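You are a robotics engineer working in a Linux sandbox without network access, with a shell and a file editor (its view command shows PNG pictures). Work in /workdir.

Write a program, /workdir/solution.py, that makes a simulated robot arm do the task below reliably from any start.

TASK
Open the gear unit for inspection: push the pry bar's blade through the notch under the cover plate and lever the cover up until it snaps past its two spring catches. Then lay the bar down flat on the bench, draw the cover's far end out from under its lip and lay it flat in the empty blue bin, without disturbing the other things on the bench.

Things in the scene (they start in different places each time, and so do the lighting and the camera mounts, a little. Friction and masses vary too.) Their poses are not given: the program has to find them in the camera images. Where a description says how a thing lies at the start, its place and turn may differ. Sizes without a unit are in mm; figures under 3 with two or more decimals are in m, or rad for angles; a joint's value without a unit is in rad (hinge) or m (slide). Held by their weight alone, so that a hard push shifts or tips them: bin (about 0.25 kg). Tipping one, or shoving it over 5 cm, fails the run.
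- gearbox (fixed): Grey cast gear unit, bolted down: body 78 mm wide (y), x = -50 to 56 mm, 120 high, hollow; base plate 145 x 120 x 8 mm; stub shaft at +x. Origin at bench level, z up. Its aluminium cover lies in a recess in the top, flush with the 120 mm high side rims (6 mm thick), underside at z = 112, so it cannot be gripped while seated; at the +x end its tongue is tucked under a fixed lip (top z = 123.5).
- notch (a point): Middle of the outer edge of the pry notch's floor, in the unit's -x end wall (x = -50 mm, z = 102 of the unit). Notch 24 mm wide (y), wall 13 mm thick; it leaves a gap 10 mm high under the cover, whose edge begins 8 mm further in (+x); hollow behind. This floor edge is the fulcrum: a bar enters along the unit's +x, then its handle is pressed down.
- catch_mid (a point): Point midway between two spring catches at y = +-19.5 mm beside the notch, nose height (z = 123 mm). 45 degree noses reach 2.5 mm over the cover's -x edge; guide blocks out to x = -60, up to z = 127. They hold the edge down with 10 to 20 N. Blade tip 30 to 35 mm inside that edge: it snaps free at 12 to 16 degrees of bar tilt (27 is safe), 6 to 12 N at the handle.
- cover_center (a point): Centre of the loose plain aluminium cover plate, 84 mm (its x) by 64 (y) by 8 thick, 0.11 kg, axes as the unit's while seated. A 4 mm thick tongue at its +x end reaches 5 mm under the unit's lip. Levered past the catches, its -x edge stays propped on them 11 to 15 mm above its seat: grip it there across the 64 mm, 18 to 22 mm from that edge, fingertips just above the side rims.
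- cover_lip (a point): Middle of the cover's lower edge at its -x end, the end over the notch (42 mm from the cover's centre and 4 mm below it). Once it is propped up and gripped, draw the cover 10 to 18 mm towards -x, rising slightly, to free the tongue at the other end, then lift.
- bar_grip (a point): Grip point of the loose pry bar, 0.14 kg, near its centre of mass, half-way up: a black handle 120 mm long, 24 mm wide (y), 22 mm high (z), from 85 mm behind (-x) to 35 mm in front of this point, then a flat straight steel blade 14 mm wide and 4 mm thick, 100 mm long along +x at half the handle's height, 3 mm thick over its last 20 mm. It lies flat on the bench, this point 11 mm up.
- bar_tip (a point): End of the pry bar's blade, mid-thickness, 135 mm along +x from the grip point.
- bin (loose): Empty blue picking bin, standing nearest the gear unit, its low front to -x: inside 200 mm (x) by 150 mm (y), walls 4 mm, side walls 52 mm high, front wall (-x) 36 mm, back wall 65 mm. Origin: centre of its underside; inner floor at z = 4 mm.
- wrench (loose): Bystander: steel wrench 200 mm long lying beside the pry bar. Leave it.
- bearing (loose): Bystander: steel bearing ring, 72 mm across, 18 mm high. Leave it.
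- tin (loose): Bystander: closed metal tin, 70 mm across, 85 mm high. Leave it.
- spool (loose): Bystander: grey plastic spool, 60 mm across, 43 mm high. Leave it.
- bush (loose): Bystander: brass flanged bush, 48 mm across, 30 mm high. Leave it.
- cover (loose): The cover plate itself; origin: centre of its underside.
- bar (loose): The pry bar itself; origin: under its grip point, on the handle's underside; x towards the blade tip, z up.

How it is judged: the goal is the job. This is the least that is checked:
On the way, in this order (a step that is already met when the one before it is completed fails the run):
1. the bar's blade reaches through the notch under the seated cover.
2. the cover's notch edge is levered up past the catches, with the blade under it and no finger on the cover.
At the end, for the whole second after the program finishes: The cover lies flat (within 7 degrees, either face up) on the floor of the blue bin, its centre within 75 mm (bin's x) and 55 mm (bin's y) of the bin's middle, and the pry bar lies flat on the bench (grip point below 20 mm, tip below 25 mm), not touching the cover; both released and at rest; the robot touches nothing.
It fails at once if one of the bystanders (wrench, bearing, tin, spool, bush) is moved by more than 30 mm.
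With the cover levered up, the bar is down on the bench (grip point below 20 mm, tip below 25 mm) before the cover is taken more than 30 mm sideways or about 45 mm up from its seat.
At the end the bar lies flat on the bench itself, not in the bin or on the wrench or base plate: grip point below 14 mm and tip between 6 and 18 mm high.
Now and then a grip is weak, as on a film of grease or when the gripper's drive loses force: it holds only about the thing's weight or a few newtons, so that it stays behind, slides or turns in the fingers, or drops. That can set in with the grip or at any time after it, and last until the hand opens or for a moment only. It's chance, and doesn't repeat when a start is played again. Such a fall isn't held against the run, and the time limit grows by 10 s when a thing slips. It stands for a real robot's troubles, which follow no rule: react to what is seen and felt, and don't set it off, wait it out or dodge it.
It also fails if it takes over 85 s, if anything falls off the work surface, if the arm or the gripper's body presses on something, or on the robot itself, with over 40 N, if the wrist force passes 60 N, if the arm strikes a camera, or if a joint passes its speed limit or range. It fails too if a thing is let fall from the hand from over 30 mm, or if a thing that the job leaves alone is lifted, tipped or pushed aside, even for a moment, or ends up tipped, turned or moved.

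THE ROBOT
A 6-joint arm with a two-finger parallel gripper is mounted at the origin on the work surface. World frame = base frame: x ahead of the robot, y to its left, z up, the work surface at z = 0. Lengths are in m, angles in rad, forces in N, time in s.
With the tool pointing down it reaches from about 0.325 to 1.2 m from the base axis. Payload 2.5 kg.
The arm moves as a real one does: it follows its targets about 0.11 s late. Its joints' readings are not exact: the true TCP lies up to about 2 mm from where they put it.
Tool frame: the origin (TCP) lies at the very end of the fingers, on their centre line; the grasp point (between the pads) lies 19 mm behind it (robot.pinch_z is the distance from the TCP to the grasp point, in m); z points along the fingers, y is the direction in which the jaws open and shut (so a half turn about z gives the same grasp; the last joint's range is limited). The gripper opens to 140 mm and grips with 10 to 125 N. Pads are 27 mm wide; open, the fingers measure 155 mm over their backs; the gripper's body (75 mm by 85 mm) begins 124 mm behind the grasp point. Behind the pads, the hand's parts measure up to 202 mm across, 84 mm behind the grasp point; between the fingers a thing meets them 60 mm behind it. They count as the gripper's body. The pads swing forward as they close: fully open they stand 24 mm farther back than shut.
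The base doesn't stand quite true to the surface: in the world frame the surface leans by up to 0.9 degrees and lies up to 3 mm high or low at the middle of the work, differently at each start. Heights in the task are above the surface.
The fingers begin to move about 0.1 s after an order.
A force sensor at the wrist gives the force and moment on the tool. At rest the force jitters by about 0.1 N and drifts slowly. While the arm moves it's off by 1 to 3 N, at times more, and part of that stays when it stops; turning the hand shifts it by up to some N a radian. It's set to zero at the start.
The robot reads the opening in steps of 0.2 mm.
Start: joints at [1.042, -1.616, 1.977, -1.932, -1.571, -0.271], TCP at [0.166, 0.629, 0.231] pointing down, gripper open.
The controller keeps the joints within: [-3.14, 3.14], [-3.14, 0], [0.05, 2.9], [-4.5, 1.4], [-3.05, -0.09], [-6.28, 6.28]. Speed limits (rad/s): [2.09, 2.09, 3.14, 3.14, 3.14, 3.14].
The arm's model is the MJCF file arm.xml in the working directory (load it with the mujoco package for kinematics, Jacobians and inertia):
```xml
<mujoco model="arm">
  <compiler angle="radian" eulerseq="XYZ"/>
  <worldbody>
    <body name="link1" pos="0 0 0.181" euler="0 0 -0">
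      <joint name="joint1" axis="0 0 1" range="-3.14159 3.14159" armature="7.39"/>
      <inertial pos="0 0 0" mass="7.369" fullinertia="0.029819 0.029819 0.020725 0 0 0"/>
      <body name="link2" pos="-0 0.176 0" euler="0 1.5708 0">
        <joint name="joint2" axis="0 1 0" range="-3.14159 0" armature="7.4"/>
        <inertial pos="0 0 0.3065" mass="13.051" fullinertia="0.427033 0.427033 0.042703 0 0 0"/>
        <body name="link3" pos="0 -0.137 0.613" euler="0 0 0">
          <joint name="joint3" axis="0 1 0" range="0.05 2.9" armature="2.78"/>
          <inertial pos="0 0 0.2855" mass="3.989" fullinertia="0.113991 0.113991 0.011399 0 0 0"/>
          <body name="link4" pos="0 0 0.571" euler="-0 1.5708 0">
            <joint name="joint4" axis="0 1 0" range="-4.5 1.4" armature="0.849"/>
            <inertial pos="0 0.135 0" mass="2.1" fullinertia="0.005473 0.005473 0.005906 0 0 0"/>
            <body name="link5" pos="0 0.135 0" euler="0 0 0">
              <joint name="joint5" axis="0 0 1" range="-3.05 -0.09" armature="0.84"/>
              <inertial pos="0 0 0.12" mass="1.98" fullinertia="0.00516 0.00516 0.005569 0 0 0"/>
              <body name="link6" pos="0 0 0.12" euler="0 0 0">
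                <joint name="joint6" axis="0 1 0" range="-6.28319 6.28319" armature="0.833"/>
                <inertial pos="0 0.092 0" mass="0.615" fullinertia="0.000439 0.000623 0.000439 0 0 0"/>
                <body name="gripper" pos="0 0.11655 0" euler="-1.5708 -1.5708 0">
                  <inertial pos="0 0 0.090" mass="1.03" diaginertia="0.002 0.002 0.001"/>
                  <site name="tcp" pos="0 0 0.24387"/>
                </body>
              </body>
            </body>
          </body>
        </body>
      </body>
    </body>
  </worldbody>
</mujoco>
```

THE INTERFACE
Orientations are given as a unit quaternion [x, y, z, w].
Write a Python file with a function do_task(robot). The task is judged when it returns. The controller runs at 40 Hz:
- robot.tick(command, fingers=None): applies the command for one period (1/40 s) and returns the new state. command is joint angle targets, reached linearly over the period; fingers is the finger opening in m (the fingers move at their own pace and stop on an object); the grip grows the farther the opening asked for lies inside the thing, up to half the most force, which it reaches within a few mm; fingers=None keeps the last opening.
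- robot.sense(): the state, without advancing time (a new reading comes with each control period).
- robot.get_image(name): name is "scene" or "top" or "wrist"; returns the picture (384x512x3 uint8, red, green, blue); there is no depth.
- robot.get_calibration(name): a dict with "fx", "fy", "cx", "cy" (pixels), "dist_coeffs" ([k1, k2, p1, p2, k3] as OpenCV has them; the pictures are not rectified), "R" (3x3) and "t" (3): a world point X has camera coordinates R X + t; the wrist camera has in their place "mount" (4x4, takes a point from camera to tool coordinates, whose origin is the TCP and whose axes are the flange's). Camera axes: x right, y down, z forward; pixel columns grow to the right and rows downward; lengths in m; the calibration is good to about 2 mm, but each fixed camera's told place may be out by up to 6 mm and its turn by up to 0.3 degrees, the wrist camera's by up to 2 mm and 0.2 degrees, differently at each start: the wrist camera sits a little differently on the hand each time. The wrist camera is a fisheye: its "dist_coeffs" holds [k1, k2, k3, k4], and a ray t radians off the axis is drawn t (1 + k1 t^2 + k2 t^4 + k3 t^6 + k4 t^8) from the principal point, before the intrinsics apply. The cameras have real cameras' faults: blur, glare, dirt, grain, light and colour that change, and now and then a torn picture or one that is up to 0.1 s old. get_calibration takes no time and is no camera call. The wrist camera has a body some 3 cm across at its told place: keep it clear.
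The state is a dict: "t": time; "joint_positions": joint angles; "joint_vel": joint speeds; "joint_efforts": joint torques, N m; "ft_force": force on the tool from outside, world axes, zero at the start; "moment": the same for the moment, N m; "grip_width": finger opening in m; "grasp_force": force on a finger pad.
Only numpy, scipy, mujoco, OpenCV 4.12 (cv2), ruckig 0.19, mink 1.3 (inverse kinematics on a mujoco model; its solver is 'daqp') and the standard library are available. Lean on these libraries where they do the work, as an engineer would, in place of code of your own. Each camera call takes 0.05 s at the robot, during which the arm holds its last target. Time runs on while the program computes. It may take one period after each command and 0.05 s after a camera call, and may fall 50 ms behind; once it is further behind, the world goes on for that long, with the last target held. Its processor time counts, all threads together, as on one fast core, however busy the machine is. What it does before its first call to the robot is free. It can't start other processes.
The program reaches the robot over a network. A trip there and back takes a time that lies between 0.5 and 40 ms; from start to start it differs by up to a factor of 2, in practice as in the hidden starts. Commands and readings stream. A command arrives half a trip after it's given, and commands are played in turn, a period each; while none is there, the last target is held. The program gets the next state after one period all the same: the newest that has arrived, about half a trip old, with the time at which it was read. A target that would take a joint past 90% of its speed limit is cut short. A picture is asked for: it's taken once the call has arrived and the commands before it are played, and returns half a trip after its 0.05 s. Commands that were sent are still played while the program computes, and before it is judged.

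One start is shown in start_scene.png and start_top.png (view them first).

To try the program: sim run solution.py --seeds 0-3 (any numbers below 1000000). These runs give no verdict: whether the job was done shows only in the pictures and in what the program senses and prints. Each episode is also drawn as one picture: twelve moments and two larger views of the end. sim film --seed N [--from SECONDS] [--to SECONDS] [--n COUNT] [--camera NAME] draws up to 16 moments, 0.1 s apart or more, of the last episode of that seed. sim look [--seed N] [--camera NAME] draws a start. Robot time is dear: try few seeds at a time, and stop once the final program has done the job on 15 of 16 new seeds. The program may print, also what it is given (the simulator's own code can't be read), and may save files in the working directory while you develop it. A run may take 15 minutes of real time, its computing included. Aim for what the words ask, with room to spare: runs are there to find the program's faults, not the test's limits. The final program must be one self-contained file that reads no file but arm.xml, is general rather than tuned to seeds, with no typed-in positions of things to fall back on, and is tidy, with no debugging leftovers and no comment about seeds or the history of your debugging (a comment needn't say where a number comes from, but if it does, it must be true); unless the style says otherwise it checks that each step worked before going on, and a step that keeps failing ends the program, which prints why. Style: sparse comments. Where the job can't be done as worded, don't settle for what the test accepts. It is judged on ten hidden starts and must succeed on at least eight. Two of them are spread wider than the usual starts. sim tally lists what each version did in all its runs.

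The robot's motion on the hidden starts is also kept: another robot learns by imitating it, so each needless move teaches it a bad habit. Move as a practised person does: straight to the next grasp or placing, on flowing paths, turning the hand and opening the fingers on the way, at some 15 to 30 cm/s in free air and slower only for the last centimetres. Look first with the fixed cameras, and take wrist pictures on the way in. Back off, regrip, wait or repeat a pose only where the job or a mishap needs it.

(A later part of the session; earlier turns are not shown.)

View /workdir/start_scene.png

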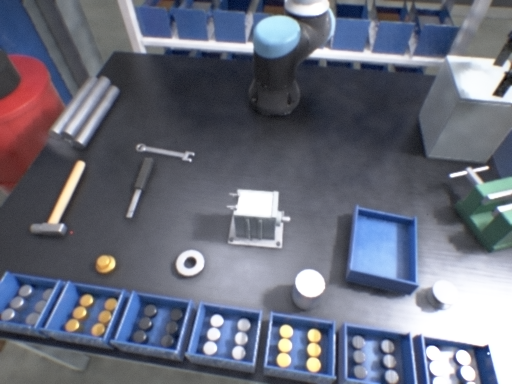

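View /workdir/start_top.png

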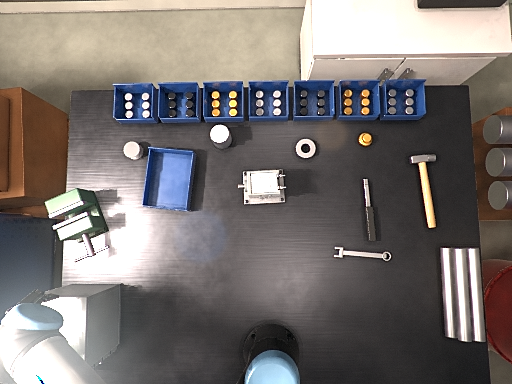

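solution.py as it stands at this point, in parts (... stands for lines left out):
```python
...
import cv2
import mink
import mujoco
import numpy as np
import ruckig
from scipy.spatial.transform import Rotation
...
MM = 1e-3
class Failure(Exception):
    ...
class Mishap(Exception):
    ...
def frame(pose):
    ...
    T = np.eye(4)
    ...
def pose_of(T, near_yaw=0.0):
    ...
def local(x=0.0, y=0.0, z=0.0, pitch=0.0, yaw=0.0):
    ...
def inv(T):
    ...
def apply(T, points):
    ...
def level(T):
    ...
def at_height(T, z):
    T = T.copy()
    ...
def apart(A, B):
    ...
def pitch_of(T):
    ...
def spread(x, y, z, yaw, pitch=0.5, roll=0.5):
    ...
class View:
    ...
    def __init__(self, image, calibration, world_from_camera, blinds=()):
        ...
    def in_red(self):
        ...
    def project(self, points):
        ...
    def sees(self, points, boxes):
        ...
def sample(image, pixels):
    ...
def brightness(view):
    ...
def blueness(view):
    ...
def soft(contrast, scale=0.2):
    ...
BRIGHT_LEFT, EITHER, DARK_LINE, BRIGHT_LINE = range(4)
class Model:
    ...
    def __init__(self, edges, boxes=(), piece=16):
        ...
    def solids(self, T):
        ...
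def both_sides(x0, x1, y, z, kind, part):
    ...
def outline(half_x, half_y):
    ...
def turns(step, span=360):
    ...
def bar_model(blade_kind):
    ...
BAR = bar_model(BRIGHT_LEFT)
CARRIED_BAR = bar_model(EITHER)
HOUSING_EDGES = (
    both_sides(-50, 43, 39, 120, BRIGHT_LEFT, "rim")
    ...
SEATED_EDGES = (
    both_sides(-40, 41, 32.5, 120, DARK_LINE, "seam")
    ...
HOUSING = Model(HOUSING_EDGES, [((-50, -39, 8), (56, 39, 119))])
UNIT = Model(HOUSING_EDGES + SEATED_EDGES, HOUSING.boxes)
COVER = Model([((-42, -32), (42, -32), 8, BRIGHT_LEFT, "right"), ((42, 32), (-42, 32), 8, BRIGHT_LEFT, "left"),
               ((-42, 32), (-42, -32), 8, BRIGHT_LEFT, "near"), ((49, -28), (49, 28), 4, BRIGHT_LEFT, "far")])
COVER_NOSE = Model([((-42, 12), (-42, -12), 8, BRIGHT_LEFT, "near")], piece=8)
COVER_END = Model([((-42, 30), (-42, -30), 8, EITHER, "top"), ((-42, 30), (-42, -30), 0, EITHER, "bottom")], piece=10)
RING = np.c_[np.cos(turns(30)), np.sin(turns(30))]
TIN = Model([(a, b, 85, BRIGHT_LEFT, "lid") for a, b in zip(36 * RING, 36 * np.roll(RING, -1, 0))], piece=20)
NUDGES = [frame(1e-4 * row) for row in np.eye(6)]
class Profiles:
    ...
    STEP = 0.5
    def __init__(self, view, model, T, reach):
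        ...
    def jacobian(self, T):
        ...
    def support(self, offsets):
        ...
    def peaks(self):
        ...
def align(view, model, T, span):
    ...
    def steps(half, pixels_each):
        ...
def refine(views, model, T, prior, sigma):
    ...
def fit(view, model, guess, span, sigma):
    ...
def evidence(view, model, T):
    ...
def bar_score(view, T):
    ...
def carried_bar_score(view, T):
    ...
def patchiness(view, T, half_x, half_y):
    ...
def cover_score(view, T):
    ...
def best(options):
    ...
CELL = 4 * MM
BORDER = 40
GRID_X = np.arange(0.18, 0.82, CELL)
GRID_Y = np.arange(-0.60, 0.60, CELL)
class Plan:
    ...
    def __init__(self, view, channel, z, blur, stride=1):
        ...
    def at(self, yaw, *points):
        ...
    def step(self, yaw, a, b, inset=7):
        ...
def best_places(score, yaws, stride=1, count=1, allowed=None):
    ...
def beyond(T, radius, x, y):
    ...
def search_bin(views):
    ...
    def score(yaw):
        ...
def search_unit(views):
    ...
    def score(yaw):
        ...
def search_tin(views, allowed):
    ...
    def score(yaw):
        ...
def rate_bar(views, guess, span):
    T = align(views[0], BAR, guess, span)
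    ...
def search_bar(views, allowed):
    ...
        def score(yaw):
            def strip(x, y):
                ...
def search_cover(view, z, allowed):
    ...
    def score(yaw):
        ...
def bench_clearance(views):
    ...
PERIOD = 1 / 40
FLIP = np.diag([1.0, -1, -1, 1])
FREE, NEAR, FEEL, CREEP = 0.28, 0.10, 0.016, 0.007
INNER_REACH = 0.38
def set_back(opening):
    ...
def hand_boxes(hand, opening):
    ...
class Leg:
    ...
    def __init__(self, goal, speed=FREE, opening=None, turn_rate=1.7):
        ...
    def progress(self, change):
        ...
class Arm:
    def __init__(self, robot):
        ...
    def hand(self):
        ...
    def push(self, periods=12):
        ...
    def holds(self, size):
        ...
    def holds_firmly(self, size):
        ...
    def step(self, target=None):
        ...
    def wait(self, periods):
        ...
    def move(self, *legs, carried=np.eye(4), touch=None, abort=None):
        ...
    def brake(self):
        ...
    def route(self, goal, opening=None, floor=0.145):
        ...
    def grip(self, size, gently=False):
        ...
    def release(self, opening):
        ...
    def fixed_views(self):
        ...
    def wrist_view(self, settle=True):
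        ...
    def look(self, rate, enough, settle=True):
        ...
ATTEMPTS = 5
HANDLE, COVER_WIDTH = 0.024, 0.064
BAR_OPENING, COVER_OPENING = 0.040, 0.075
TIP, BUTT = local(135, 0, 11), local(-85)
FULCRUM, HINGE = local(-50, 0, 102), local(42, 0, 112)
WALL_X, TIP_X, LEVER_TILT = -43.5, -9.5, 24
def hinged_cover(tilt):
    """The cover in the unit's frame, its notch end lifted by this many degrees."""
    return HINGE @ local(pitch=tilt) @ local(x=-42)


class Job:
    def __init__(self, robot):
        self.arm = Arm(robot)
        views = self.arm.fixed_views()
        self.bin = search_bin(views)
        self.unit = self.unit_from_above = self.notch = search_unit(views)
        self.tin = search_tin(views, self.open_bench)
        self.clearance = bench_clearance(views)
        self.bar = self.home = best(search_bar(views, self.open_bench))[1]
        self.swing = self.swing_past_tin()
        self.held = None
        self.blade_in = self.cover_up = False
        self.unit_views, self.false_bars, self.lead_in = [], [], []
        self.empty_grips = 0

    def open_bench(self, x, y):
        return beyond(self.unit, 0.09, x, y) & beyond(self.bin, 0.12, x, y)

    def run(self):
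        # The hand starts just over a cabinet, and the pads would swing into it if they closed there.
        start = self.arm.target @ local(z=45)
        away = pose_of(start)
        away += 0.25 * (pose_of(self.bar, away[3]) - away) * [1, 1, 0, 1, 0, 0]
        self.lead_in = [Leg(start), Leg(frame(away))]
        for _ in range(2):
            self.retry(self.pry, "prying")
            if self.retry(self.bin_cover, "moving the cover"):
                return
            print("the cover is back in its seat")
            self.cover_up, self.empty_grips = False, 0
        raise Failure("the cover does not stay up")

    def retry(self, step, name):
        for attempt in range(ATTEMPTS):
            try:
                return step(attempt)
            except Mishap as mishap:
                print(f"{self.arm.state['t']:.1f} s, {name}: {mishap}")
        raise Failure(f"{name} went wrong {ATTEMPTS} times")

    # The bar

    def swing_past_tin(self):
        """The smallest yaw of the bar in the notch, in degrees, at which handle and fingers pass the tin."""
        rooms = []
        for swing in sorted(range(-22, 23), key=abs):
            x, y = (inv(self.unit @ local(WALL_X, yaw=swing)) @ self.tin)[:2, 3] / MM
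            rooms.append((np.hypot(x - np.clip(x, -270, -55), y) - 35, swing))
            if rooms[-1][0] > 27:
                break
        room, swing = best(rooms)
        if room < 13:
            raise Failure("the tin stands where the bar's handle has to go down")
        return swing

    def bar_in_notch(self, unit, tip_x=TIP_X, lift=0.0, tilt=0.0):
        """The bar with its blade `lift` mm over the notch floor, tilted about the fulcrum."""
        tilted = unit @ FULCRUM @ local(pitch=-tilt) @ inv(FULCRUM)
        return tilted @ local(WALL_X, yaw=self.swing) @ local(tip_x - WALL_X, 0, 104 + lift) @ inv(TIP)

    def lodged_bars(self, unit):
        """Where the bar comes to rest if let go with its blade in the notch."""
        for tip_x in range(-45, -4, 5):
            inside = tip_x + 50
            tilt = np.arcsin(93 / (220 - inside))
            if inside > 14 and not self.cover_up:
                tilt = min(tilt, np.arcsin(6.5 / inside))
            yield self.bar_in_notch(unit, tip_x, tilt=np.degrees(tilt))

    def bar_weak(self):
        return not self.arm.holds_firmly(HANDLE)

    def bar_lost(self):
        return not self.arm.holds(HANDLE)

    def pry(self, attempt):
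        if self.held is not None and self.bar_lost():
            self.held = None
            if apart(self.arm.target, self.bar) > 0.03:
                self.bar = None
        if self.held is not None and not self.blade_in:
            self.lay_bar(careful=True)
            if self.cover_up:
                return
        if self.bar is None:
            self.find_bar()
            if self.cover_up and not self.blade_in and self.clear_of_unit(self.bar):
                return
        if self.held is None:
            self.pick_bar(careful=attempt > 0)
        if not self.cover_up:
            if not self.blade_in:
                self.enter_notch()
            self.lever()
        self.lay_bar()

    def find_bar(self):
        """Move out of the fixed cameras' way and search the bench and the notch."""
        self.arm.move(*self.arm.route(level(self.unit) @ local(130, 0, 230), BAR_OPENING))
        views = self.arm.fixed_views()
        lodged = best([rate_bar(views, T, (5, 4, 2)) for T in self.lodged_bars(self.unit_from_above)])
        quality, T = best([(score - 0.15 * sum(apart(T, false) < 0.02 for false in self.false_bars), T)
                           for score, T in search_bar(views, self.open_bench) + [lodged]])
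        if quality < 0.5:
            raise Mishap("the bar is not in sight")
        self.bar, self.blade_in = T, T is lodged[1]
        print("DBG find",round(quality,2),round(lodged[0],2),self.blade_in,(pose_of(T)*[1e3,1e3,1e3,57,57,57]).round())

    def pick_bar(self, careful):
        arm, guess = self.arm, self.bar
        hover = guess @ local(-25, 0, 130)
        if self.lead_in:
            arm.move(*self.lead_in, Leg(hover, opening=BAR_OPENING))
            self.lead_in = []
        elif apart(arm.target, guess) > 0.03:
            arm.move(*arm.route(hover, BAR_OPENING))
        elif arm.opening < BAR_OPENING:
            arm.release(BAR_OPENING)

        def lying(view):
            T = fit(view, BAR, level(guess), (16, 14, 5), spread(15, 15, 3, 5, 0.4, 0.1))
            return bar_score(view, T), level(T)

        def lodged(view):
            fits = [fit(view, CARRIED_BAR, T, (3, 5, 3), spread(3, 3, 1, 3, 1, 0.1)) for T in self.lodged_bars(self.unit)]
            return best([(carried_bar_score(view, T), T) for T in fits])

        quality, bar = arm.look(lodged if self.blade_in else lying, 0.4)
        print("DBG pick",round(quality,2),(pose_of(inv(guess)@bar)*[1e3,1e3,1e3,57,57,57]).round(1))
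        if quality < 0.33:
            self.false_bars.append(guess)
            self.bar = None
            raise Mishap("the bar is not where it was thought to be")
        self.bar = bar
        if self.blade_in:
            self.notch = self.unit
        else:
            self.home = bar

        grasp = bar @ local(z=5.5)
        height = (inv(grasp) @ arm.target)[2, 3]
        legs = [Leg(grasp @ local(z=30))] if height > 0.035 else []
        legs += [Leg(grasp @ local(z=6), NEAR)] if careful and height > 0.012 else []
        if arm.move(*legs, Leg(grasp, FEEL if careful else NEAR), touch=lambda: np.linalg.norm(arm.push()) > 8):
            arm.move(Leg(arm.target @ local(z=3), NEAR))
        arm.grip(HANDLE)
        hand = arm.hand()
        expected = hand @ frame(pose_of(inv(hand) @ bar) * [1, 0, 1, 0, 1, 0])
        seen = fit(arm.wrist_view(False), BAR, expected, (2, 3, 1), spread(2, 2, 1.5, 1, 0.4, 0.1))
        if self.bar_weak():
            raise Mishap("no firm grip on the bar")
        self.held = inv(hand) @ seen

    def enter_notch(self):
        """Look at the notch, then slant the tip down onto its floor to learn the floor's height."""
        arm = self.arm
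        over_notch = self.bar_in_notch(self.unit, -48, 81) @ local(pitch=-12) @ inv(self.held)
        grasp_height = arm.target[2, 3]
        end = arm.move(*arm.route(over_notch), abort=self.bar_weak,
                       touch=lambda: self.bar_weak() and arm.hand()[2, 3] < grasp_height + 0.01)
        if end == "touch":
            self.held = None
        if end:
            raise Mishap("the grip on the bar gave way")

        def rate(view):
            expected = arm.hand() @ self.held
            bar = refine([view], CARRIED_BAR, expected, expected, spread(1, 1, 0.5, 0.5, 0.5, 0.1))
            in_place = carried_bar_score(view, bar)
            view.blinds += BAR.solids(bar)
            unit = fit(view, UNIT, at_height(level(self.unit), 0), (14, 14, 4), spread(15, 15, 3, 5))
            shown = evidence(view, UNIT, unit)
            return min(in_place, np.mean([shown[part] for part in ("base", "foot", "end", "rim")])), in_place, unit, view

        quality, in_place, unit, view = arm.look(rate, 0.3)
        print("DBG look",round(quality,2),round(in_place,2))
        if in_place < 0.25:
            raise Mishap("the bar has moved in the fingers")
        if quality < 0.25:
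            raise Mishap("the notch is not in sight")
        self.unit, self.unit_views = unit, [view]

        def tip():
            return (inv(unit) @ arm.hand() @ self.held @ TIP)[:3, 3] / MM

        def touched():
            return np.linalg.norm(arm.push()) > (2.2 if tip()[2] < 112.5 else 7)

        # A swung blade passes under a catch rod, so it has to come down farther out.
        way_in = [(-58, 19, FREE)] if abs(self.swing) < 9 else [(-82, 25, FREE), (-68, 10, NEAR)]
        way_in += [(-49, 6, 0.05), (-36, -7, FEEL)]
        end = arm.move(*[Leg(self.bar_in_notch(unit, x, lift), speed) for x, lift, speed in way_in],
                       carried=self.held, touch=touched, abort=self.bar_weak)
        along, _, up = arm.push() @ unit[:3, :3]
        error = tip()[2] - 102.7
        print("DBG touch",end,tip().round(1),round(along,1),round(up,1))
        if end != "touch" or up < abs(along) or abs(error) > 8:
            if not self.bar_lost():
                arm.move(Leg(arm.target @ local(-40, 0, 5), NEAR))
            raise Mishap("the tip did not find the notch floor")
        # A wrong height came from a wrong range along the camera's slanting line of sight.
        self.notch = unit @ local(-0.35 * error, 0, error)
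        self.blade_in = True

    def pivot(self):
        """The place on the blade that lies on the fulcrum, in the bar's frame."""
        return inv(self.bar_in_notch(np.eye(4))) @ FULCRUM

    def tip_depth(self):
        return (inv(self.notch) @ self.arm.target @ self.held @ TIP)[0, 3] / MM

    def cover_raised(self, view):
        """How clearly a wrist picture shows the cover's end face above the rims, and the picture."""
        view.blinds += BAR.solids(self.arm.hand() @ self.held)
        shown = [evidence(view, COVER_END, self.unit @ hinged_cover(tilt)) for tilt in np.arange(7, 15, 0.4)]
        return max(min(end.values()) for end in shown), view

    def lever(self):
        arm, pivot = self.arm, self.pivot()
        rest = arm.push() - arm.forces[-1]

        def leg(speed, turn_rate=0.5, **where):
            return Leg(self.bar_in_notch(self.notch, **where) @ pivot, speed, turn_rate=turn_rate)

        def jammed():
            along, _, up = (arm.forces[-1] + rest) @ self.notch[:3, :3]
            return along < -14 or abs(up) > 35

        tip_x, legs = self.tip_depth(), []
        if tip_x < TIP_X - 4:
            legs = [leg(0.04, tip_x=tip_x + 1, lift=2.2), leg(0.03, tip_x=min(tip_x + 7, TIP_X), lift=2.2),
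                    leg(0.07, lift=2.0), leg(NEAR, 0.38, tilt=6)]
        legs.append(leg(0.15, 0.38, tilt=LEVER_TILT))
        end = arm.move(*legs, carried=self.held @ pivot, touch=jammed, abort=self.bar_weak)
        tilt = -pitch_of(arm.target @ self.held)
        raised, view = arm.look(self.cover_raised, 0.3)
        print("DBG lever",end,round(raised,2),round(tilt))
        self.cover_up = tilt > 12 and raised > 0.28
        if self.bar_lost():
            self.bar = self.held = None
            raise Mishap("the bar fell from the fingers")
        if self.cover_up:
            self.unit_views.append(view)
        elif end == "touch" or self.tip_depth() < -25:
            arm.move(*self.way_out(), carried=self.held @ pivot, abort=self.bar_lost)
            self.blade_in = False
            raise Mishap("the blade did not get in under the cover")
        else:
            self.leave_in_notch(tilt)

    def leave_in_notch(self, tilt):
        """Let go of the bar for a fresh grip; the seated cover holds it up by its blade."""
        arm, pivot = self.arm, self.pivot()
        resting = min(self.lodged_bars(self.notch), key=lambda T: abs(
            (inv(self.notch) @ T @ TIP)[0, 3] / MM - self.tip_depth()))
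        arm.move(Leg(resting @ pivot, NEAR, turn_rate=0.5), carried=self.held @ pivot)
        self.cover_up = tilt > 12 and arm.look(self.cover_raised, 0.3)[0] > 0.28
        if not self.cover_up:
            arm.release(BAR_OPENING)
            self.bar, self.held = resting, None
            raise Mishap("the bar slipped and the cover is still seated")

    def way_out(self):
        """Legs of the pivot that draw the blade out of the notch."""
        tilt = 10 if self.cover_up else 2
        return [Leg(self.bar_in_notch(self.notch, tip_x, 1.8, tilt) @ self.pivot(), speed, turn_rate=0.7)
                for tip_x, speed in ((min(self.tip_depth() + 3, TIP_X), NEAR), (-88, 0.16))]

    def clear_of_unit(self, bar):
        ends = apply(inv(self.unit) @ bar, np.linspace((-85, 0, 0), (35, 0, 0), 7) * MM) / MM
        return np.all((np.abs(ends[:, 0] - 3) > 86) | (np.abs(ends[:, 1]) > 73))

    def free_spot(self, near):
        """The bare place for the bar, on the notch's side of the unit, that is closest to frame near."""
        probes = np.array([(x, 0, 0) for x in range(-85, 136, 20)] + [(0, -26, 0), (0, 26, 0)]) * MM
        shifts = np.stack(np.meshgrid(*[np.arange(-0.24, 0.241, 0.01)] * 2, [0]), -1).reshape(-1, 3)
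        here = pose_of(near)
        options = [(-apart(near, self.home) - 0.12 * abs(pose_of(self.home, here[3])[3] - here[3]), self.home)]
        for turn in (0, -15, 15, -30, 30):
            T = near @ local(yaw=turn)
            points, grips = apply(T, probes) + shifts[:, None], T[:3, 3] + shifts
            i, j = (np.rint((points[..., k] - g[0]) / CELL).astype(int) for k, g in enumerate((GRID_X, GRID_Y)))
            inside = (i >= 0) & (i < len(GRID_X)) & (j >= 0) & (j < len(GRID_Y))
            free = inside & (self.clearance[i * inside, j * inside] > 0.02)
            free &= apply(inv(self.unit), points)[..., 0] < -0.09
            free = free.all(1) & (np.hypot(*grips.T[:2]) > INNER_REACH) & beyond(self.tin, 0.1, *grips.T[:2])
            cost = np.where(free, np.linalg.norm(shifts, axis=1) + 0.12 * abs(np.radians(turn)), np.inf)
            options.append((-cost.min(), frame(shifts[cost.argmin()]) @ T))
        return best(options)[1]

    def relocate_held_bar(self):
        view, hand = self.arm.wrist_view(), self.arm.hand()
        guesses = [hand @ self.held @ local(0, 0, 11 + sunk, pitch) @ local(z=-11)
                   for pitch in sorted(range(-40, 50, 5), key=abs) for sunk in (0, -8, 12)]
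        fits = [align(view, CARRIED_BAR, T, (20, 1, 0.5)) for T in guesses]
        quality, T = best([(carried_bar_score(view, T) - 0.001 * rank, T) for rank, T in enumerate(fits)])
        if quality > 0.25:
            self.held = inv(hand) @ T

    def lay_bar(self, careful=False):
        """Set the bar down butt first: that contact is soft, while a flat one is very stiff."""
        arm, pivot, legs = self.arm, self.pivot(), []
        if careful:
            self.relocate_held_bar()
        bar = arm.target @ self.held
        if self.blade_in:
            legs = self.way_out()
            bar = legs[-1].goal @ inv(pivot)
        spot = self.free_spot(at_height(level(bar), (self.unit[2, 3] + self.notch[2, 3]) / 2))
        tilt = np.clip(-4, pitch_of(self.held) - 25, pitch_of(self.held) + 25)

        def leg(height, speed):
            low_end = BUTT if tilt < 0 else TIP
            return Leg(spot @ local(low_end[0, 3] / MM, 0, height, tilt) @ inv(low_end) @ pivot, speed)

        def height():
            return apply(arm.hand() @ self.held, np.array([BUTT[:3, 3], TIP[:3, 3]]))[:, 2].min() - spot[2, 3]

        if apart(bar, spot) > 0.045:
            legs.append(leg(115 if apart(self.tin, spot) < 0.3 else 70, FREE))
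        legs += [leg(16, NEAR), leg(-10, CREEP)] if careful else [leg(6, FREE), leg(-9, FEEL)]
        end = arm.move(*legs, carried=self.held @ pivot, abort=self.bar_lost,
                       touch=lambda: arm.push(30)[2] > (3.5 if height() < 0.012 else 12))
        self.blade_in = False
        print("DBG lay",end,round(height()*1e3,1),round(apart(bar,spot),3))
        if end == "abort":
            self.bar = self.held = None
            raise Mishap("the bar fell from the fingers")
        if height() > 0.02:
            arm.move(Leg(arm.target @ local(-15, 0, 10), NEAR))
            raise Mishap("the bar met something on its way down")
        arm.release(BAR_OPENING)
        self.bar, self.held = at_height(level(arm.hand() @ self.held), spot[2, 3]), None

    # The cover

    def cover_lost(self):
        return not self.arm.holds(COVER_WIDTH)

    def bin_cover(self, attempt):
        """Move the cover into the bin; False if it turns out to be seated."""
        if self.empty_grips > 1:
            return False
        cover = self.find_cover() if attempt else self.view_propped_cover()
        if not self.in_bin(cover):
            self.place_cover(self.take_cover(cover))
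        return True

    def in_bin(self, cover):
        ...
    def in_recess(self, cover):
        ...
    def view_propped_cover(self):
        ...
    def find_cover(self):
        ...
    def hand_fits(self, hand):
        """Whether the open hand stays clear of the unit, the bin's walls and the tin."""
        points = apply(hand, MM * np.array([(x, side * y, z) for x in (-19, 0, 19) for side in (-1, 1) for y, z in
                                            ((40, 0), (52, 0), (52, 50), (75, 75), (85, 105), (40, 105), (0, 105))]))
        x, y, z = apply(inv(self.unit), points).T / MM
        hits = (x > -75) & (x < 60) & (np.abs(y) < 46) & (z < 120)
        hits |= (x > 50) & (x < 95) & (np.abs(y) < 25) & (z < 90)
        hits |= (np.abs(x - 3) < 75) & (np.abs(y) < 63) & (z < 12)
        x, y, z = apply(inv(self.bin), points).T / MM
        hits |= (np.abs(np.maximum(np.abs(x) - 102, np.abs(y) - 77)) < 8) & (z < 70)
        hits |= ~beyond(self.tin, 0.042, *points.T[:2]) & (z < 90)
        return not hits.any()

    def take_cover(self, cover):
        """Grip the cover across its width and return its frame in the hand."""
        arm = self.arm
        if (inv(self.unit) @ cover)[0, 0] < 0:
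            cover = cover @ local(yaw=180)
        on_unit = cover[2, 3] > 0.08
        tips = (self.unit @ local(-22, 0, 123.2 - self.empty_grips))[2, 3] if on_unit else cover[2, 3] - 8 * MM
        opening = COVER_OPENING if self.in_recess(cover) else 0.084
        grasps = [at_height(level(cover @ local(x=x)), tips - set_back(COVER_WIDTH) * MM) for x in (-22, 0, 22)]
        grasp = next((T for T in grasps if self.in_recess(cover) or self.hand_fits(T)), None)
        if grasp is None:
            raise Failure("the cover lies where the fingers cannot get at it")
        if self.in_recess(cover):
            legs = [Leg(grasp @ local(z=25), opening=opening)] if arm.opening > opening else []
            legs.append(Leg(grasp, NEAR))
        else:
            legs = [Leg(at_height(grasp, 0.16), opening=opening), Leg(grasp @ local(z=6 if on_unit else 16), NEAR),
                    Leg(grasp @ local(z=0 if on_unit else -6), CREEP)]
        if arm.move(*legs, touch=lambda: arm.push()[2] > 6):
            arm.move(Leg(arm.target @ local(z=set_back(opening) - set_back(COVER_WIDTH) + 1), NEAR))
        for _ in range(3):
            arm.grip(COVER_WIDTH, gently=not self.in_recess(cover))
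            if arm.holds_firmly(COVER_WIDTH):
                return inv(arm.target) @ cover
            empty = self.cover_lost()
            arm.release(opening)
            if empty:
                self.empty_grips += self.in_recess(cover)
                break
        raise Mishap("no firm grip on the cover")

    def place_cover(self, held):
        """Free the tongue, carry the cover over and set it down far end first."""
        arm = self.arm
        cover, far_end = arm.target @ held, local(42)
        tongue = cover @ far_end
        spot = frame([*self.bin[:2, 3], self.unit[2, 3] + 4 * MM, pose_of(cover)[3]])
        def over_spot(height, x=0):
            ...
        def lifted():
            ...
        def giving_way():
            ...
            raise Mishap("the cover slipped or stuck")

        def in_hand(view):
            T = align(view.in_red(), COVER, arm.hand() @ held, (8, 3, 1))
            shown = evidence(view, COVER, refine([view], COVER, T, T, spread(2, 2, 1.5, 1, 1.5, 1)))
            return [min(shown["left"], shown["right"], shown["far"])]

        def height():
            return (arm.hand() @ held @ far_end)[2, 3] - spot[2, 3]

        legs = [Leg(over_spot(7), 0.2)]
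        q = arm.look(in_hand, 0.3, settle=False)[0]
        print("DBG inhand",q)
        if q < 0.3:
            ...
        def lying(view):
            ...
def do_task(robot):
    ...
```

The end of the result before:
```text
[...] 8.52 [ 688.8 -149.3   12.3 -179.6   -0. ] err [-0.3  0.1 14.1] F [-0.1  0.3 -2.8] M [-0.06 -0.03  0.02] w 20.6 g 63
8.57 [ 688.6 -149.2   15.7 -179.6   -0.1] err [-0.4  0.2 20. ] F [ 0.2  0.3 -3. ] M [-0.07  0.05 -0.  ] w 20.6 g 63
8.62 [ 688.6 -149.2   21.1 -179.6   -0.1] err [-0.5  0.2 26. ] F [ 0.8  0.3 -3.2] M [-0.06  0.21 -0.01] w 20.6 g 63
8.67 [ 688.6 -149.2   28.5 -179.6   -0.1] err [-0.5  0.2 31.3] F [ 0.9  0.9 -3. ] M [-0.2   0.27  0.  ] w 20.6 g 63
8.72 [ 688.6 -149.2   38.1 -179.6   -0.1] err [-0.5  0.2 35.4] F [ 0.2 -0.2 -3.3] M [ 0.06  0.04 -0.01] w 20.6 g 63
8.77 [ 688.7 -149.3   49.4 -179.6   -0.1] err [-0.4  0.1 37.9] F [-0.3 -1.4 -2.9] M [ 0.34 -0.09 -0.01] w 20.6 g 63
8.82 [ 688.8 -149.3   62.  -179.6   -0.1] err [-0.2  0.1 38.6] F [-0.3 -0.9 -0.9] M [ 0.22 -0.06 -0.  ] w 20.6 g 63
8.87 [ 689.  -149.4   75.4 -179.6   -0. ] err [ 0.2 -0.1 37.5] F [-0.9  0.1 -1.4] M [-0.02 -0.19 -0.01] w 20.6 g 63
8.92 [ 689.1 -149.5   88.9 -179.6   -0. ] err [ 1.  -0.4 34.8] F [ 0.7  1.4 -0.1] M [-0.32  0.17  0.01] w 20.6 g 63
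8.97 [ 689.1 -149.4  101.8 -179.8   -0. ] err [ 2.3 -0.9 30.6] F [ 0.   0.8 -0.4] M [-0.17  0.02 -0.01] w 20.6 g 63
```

```bash
cd /workdir; python - <<'E'
s=open('solution.py').read()
def rep(a,b):
    global s
    assert s.count(a)==1,a
    s=s.replace(a,b)
a=s.index("        def height():\n            return apply(arm.hand()");b=s.index("    # The cover\n")
s=s[:a]+'''        def at_spot():
            offset = inv(leg(0, FEEL).goal) @ arm.hand() @ self.held @ pivot
            return np.linalg.norm(offset[:2, 3]) < 0.006 and offset[2, 3] < (0.02 if careful else 0.012)

        if apart(bar, spot) > 0.045:
            legs.append(leg(115 if apart(self.tin, spot) < 0.3 else 70, FREE))
        legs += [leg(16, NEAR), leg(-10, CREEP)] if careful else [leg(6, FREE), leg(-9, FEEL)]
        end = arm.move(*legs, carried=self.held @ pivot, abort=self.bar_lost,
                       touch=lambda: arm.push(30)[2] > (3.5 if at_spot() else 18))
        self.blade_in = self.blade_in and self.tip_depth() > -55
        print("DBG lay",end,round((inv(leg(0, FEEL).goal) @ arm.hand() @ self.held @ pivot)[2,3]*1e3,1),round(apart(bar,spot),3))
        if end == "abort":
            self.bar = self.held = None
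            raise Mishap("the bar fell from the fingers")
        if not at_spot():
            arm.move(Leg(arm.target @ local(-15, 0, 10), NEAR))
            raise Mishap("the bar met something on its way down")
        arm.release(BAR_OPENING)
        self.bar, self.held = at_height(level(arm.hand() @ self.held), spot[2, 3]), None

'''+s[b:]
rep('''        hits = (x > -75) & (x < 60) & (np.abs(y) < 46) & (z < 120)
''','''        hits = (x > -55) & (x < 60) & (np.abs(y) < 44) & (z < np.where(x > 40, 125, 120))
        hits |= (x > -75) & (x < -37) & (np.abs(y) < 28) & (z < 128)
''')
rep('''        grasps = [at_height(level(cover @ local(x=x)), tips - set_back(COVER_WIDTH) * MM) for x in (-22, 0, 22)]
        grasp = next((T for T in grasps if self.in_recess(cover) or self.hand_fits(T)), None)
        if grasp is None:
            raise Failure("the cover lies where the fingers cannot get at it")
''','''        grasps = [at_height(level(cover @ local(x=x)), tips) for x in (-22, 0, 22)]
        grasp = next((T for T in grasps if self.in_recess(cover) or self.hand_fits(T)), None)
        if grasp is None:
            raise Failure("the cover lies where the fingers cannot get at it")
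        grasp = grasp @ local(z=-set_back(COVER_WIDTH))
''')
open('solution.py','w').write(s)
E
cat > dev/faults.json <<'E'
{"a945":["place_cover",1.05,"drop",0.5],"4141":["lay_bar",0.3,"drop",0.5],"c5a9":["lever",1.0,"grease",99,0.04],"430d":["enter_notch",1.3,"drop",0.5],"00d8":["place_cover",1.45,"drop",0.5],"5aa7":["place_cover",0.2,"weak",99,0.1],"952d":["place_cover",1.0,"grease",99,0.12],"27c2":["lever",1.1,"weak",99,0.1]}
E
sim run dev/rec.py --seeds 8-15 | grep -v -e peaks -e printed
```

```text
seed 8: ran (26.8 s, 0.29 s of it while the program computed)
    key 5aa7
    DBG pick 0.79 [ 1.5  4.4 -0.4 -1.4  0.   0. ]
    DBG look 0.66 0.66
    DBG touch touch [-43.8  -0.  104.8] -0.0 3.3
    DBG lever None 0.55 24
    DBG lay touch -1.4 0.03
    INJECT ['place_cover', 0.2, 'weak', 99, 0.1] 19.05
    19.4 s, moving the cover: the cover slipped or stuck
    DBG patch 0.43711483001708995
    DBG slid [0.  0.  0.  0.  0.  0.  0.  0.  0.  0.  0.  0.  0.  0.  0.  0.  0.  0.
     0.  0.  0.  0.  0.  0.  0.  0.  0.  0.  0.  0.  0.  0.  0.  0.  0.2 0.2
     0.3 0.3 0.2 0.1 0.  0.  0.  0.  0.  0.  0.2 1.  1.8 2.  1.5 0.8 0.3 0.1]
    DBG inhand 0.7898533
    DBG place touch -0.3
    DBG lying 0.83 [ 1.2 -0.5  5.2 -0.4 -0.5  0.6]
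    done: the cover lies in the bin and the bar on the bench
seed 9: ran (34.35 s, 0.74 s of it while the program computed)
    key 430d
    DBG pick 0.74 [-1.7  5.5  0.7 -0.1  0.   0. ]
    INJECT ['enter_notch', 1.3, 'drop', 0.5] 8.26
    8.5 s, prying: the grip on the bar gave way
    DBG lay abort 189.0 0.081
    9.3 s, prying: the bar fell from the fingers
    DBG find 0.75 0.26 False [ 589. -195.    0.  104.    0.    0.]
    DBG pick 0.75 [-3.   4.9 -0.1 -0.9  0.   0. ]
    DBG look 0.49 0.49
    DBG touch touch [-44.2  -0.  105.2] -1.0 2.7
    DBG lever None 0.49 24
    DBG lay touch -1.2 0.02
    DBG inhand 0.44928068
    DBG place touch -2.1
    DBG lying 0.82 [ 1.1 -1.7  3.5 -0.2  0.2  0.1]
    done: the cover lies in the bin and the bar on the bench
seed 10: ran (33.27 s, 0.47 s of it while the program computed)
    key c5a9
    DBG pick 0.74 [ 4.8  3.5 -1.5 -1.7  0.   0. ]
    DBG look 0.7 0.7
    DBG touch touch [-42.7  -0.1 103.8] -0.7 3.5
    INJECT ['lever', 1.0, 'grease', 99, 0.04] 11.72
    DBG lever None 0.13 24
    15.4 s, prying: the bar slipped and the cover is still seated
    DBG pick 0.65 [-14.8   2.8 -32.5  -1.1 -14.6   0.3]
    DBG lever None 0.81 24
    DBG lay None -8.9 0.022
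    DBG inhand 0.839061
    DBG place touch 3.4
    DBG lying 0.81 [ 1.5  0.8  8.5 -0.3 -0.7  1.2]
    done: the cover lies in the bin and the bar on the bench
seed 11: ran (29.93 s, 0.38 s of it while the program computed)
    key a945
    DBG pick 0.72 [ 1.2 -8.4  1.5 -0.3  0.   0. ]
    DBG look 0.62 0.62
    DBG touch touch [-42.8  -0.  103.8] -1.1 2.6
    DBG lever None 0.53 24
    DBG lay touch 0.9 0.03
    INJECT ['place_cover', 1.05, 'drop', 0.5] 19.58
    20.6 s, moving the cover: the cover slipped or stuck
    DBG patch 0.640495758056641
    DBG cover 0.83 [ 29.    4.2 125.3   7.6  -3.8   1.3]
    DBG inhand 0.78049105
    DBG place touch 0.3
    DBG lying 0.85 [ 0.8 -2.1  2.9 -0.6 -0.1  0.7]
    done: the cover lies in the bin and the bar on the bench
seed 12: ran (61.65 s, 1.6 s of it while the program computed)
    key 00d8
    DBG pick 0.78 [0.  5.7 2.5 0.4 0.  0. ]
    DBG look 0.56 0.56
    DBG touch touch [-40.9  -0.1 102. ] -1.0 3.4
    DBG lever None 0.48 24
    DBG lay touch -2.2 0.078
    INJECT ['place_cover', 1.45, 'drop', 0.5] 21.31
    22.3 s, moving the cover: the cover slipped or stuck
    DBG patch 0.812201976776123
    DBG cover -0.1 [135.1  71.1   7.5 165.   -3.   -0.6]
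    DBG patch 1.072599058151245
    DBG cover 0.9 [126.4  68.6   5.5 -13.5  -0.7   2.1]
    31.3 s, moving the cover: a finger met something while closing
    DBG patch 0.7070692729949952
    DBG cover 0.0 [-54.9  42.  118.1  58.5  -0.7  -0.2]
    DBG patch 1.2376985454559324
    DBG cover 0.89 [126.4  68.6   5.6 -13.5  -0.7   2. ]
    40.9 s, moving the cover: a finger met something while closing
    DBG patch 0.6962650299072259
    DBG cover 0.0 [-54.9  42.  118.1  58.5  -0.7  -0.2]
    DBG patch 1.1299263668060302
    DBG cover 0.89 [126.4  68.6   5.6 -13.5  -0.7   2.1]
    50.6 s, moving the cover: a finger met something while closing
    DBG patch 0.6818805313110352
    DBG cover 0.0 [-54.9  42.  118.1  58.5  -0.7  -0.2]
    DBG patch 0.9637965869903562
    DBG cover 0.9 [126.4  68.6   5.7 -13.5  -0.6   2.1]
    60.3 s, moving the cover: a finger met something while closing
    stopped: moving the cover went wrong 5 times
seed 13: ran (27.67 s, 0.44 s of it while the program computed)
    key 952d
    DBG pick 0.72 [ 2.4  4.  -1.7  0.3  0.   0. ]
    DBG look 0.5 0.5
    DBG touch touch [-42.2  -0.1 103.2] -1.1 3.0
    DBG lever None 0.69 24
    DBG lay touch 0.4 0.032
    INJECT ['place_cover', 1.0, 'grease', 99, 0.12] 19.92
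    DBG inhand 0.05340129
    DBG place touch 1.6
    DBG lying 0.85 [-12.9  -1.9   5.    2.    0.4   0.2]
    done: the cover lies in the bin and the bar on the bench
seed 14: ran (34.63 s, 0.37 s of it while the program computed)
    key 4141
    DBG pick 0.73 [-0.2  5.1  1.7  0.3  0.   0. ]
    DBG look 0.69 0.69
    DBG touch touch [-43.9   0.1 104.9] -0.4 3.2
    DBG lever None 0.75 22
    INJECT ['lay_bar', 0.3, 'drop', 0.5] 14.09
    DBG lay abort 70.6 0.058
    14.9 s, prying: the bar fell from the fingers
    DBG find 0.76 0.76 True [672. -55.  40.  84. -24.   9.]
    DBG pick 0.82 [-8.5  0.1  4.4 -0.6  0.2 -0.3]
    DBG lay touch 6.5 0.058
    DBG inhand 0.7462663
    DBG place touch -4.4
    DBG lying 0.78 [ 1.4 -1.1  1.1  0.  -0.2  0.1]
    done: the cover lies in the bin and the bar on the bench
seed 15: ran (32.65 s, 0.28 s of it while the program computed)
    key 27c2
    DBG pick 0.81 [ 4.2  4.6 -2.8  0.8  0.   0. ]
    DBG look 0.6 0.6
    DBG touch touch [-44.8  -0.1 105.9] -0.4 2.7
    INJECT ['lever', 1.1, 'weak', 99, 0.1] 12.79
    DBG lever abort 0.32 8
    13.8 s, prying: the bar slipped and the cover is still seated
    DBG pick 0.67 [-22.8   1.6 -23.4  -0.6  -9.6   0.1]
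    DBG lever None 0.28 24
    DBG lay None -8.9 0.02
    DBG inhand 0.81288886
    DBG place touch 0.9
    DBG lying 0.88 [ 1.6  1.2  4.9 -0.4 -0.6  0.8]
    done: the cover lies in the bin and the bar on the bench
seed 8 drawn, picture: /workdir/pics/film_61_8.png
seed 9 drawn, picture: /workdir/pics/film_61_9.png
seed 10 drawn, picture: /workdir/pics/film_61_10.png
seed 11 drawn, picture: /workdir/pics/film_61_11.png
seed 12 drawn, picture: /workdir/pics/film_61_12.png
seed 13 drawn, picture: /workdir/pics/film_61_13.png
seed 14 drawn, picture: /workdir/pics/film_61_14.png
seed 15 drawn, picture: /workdir/pics/film_61_15.png
8 run
```

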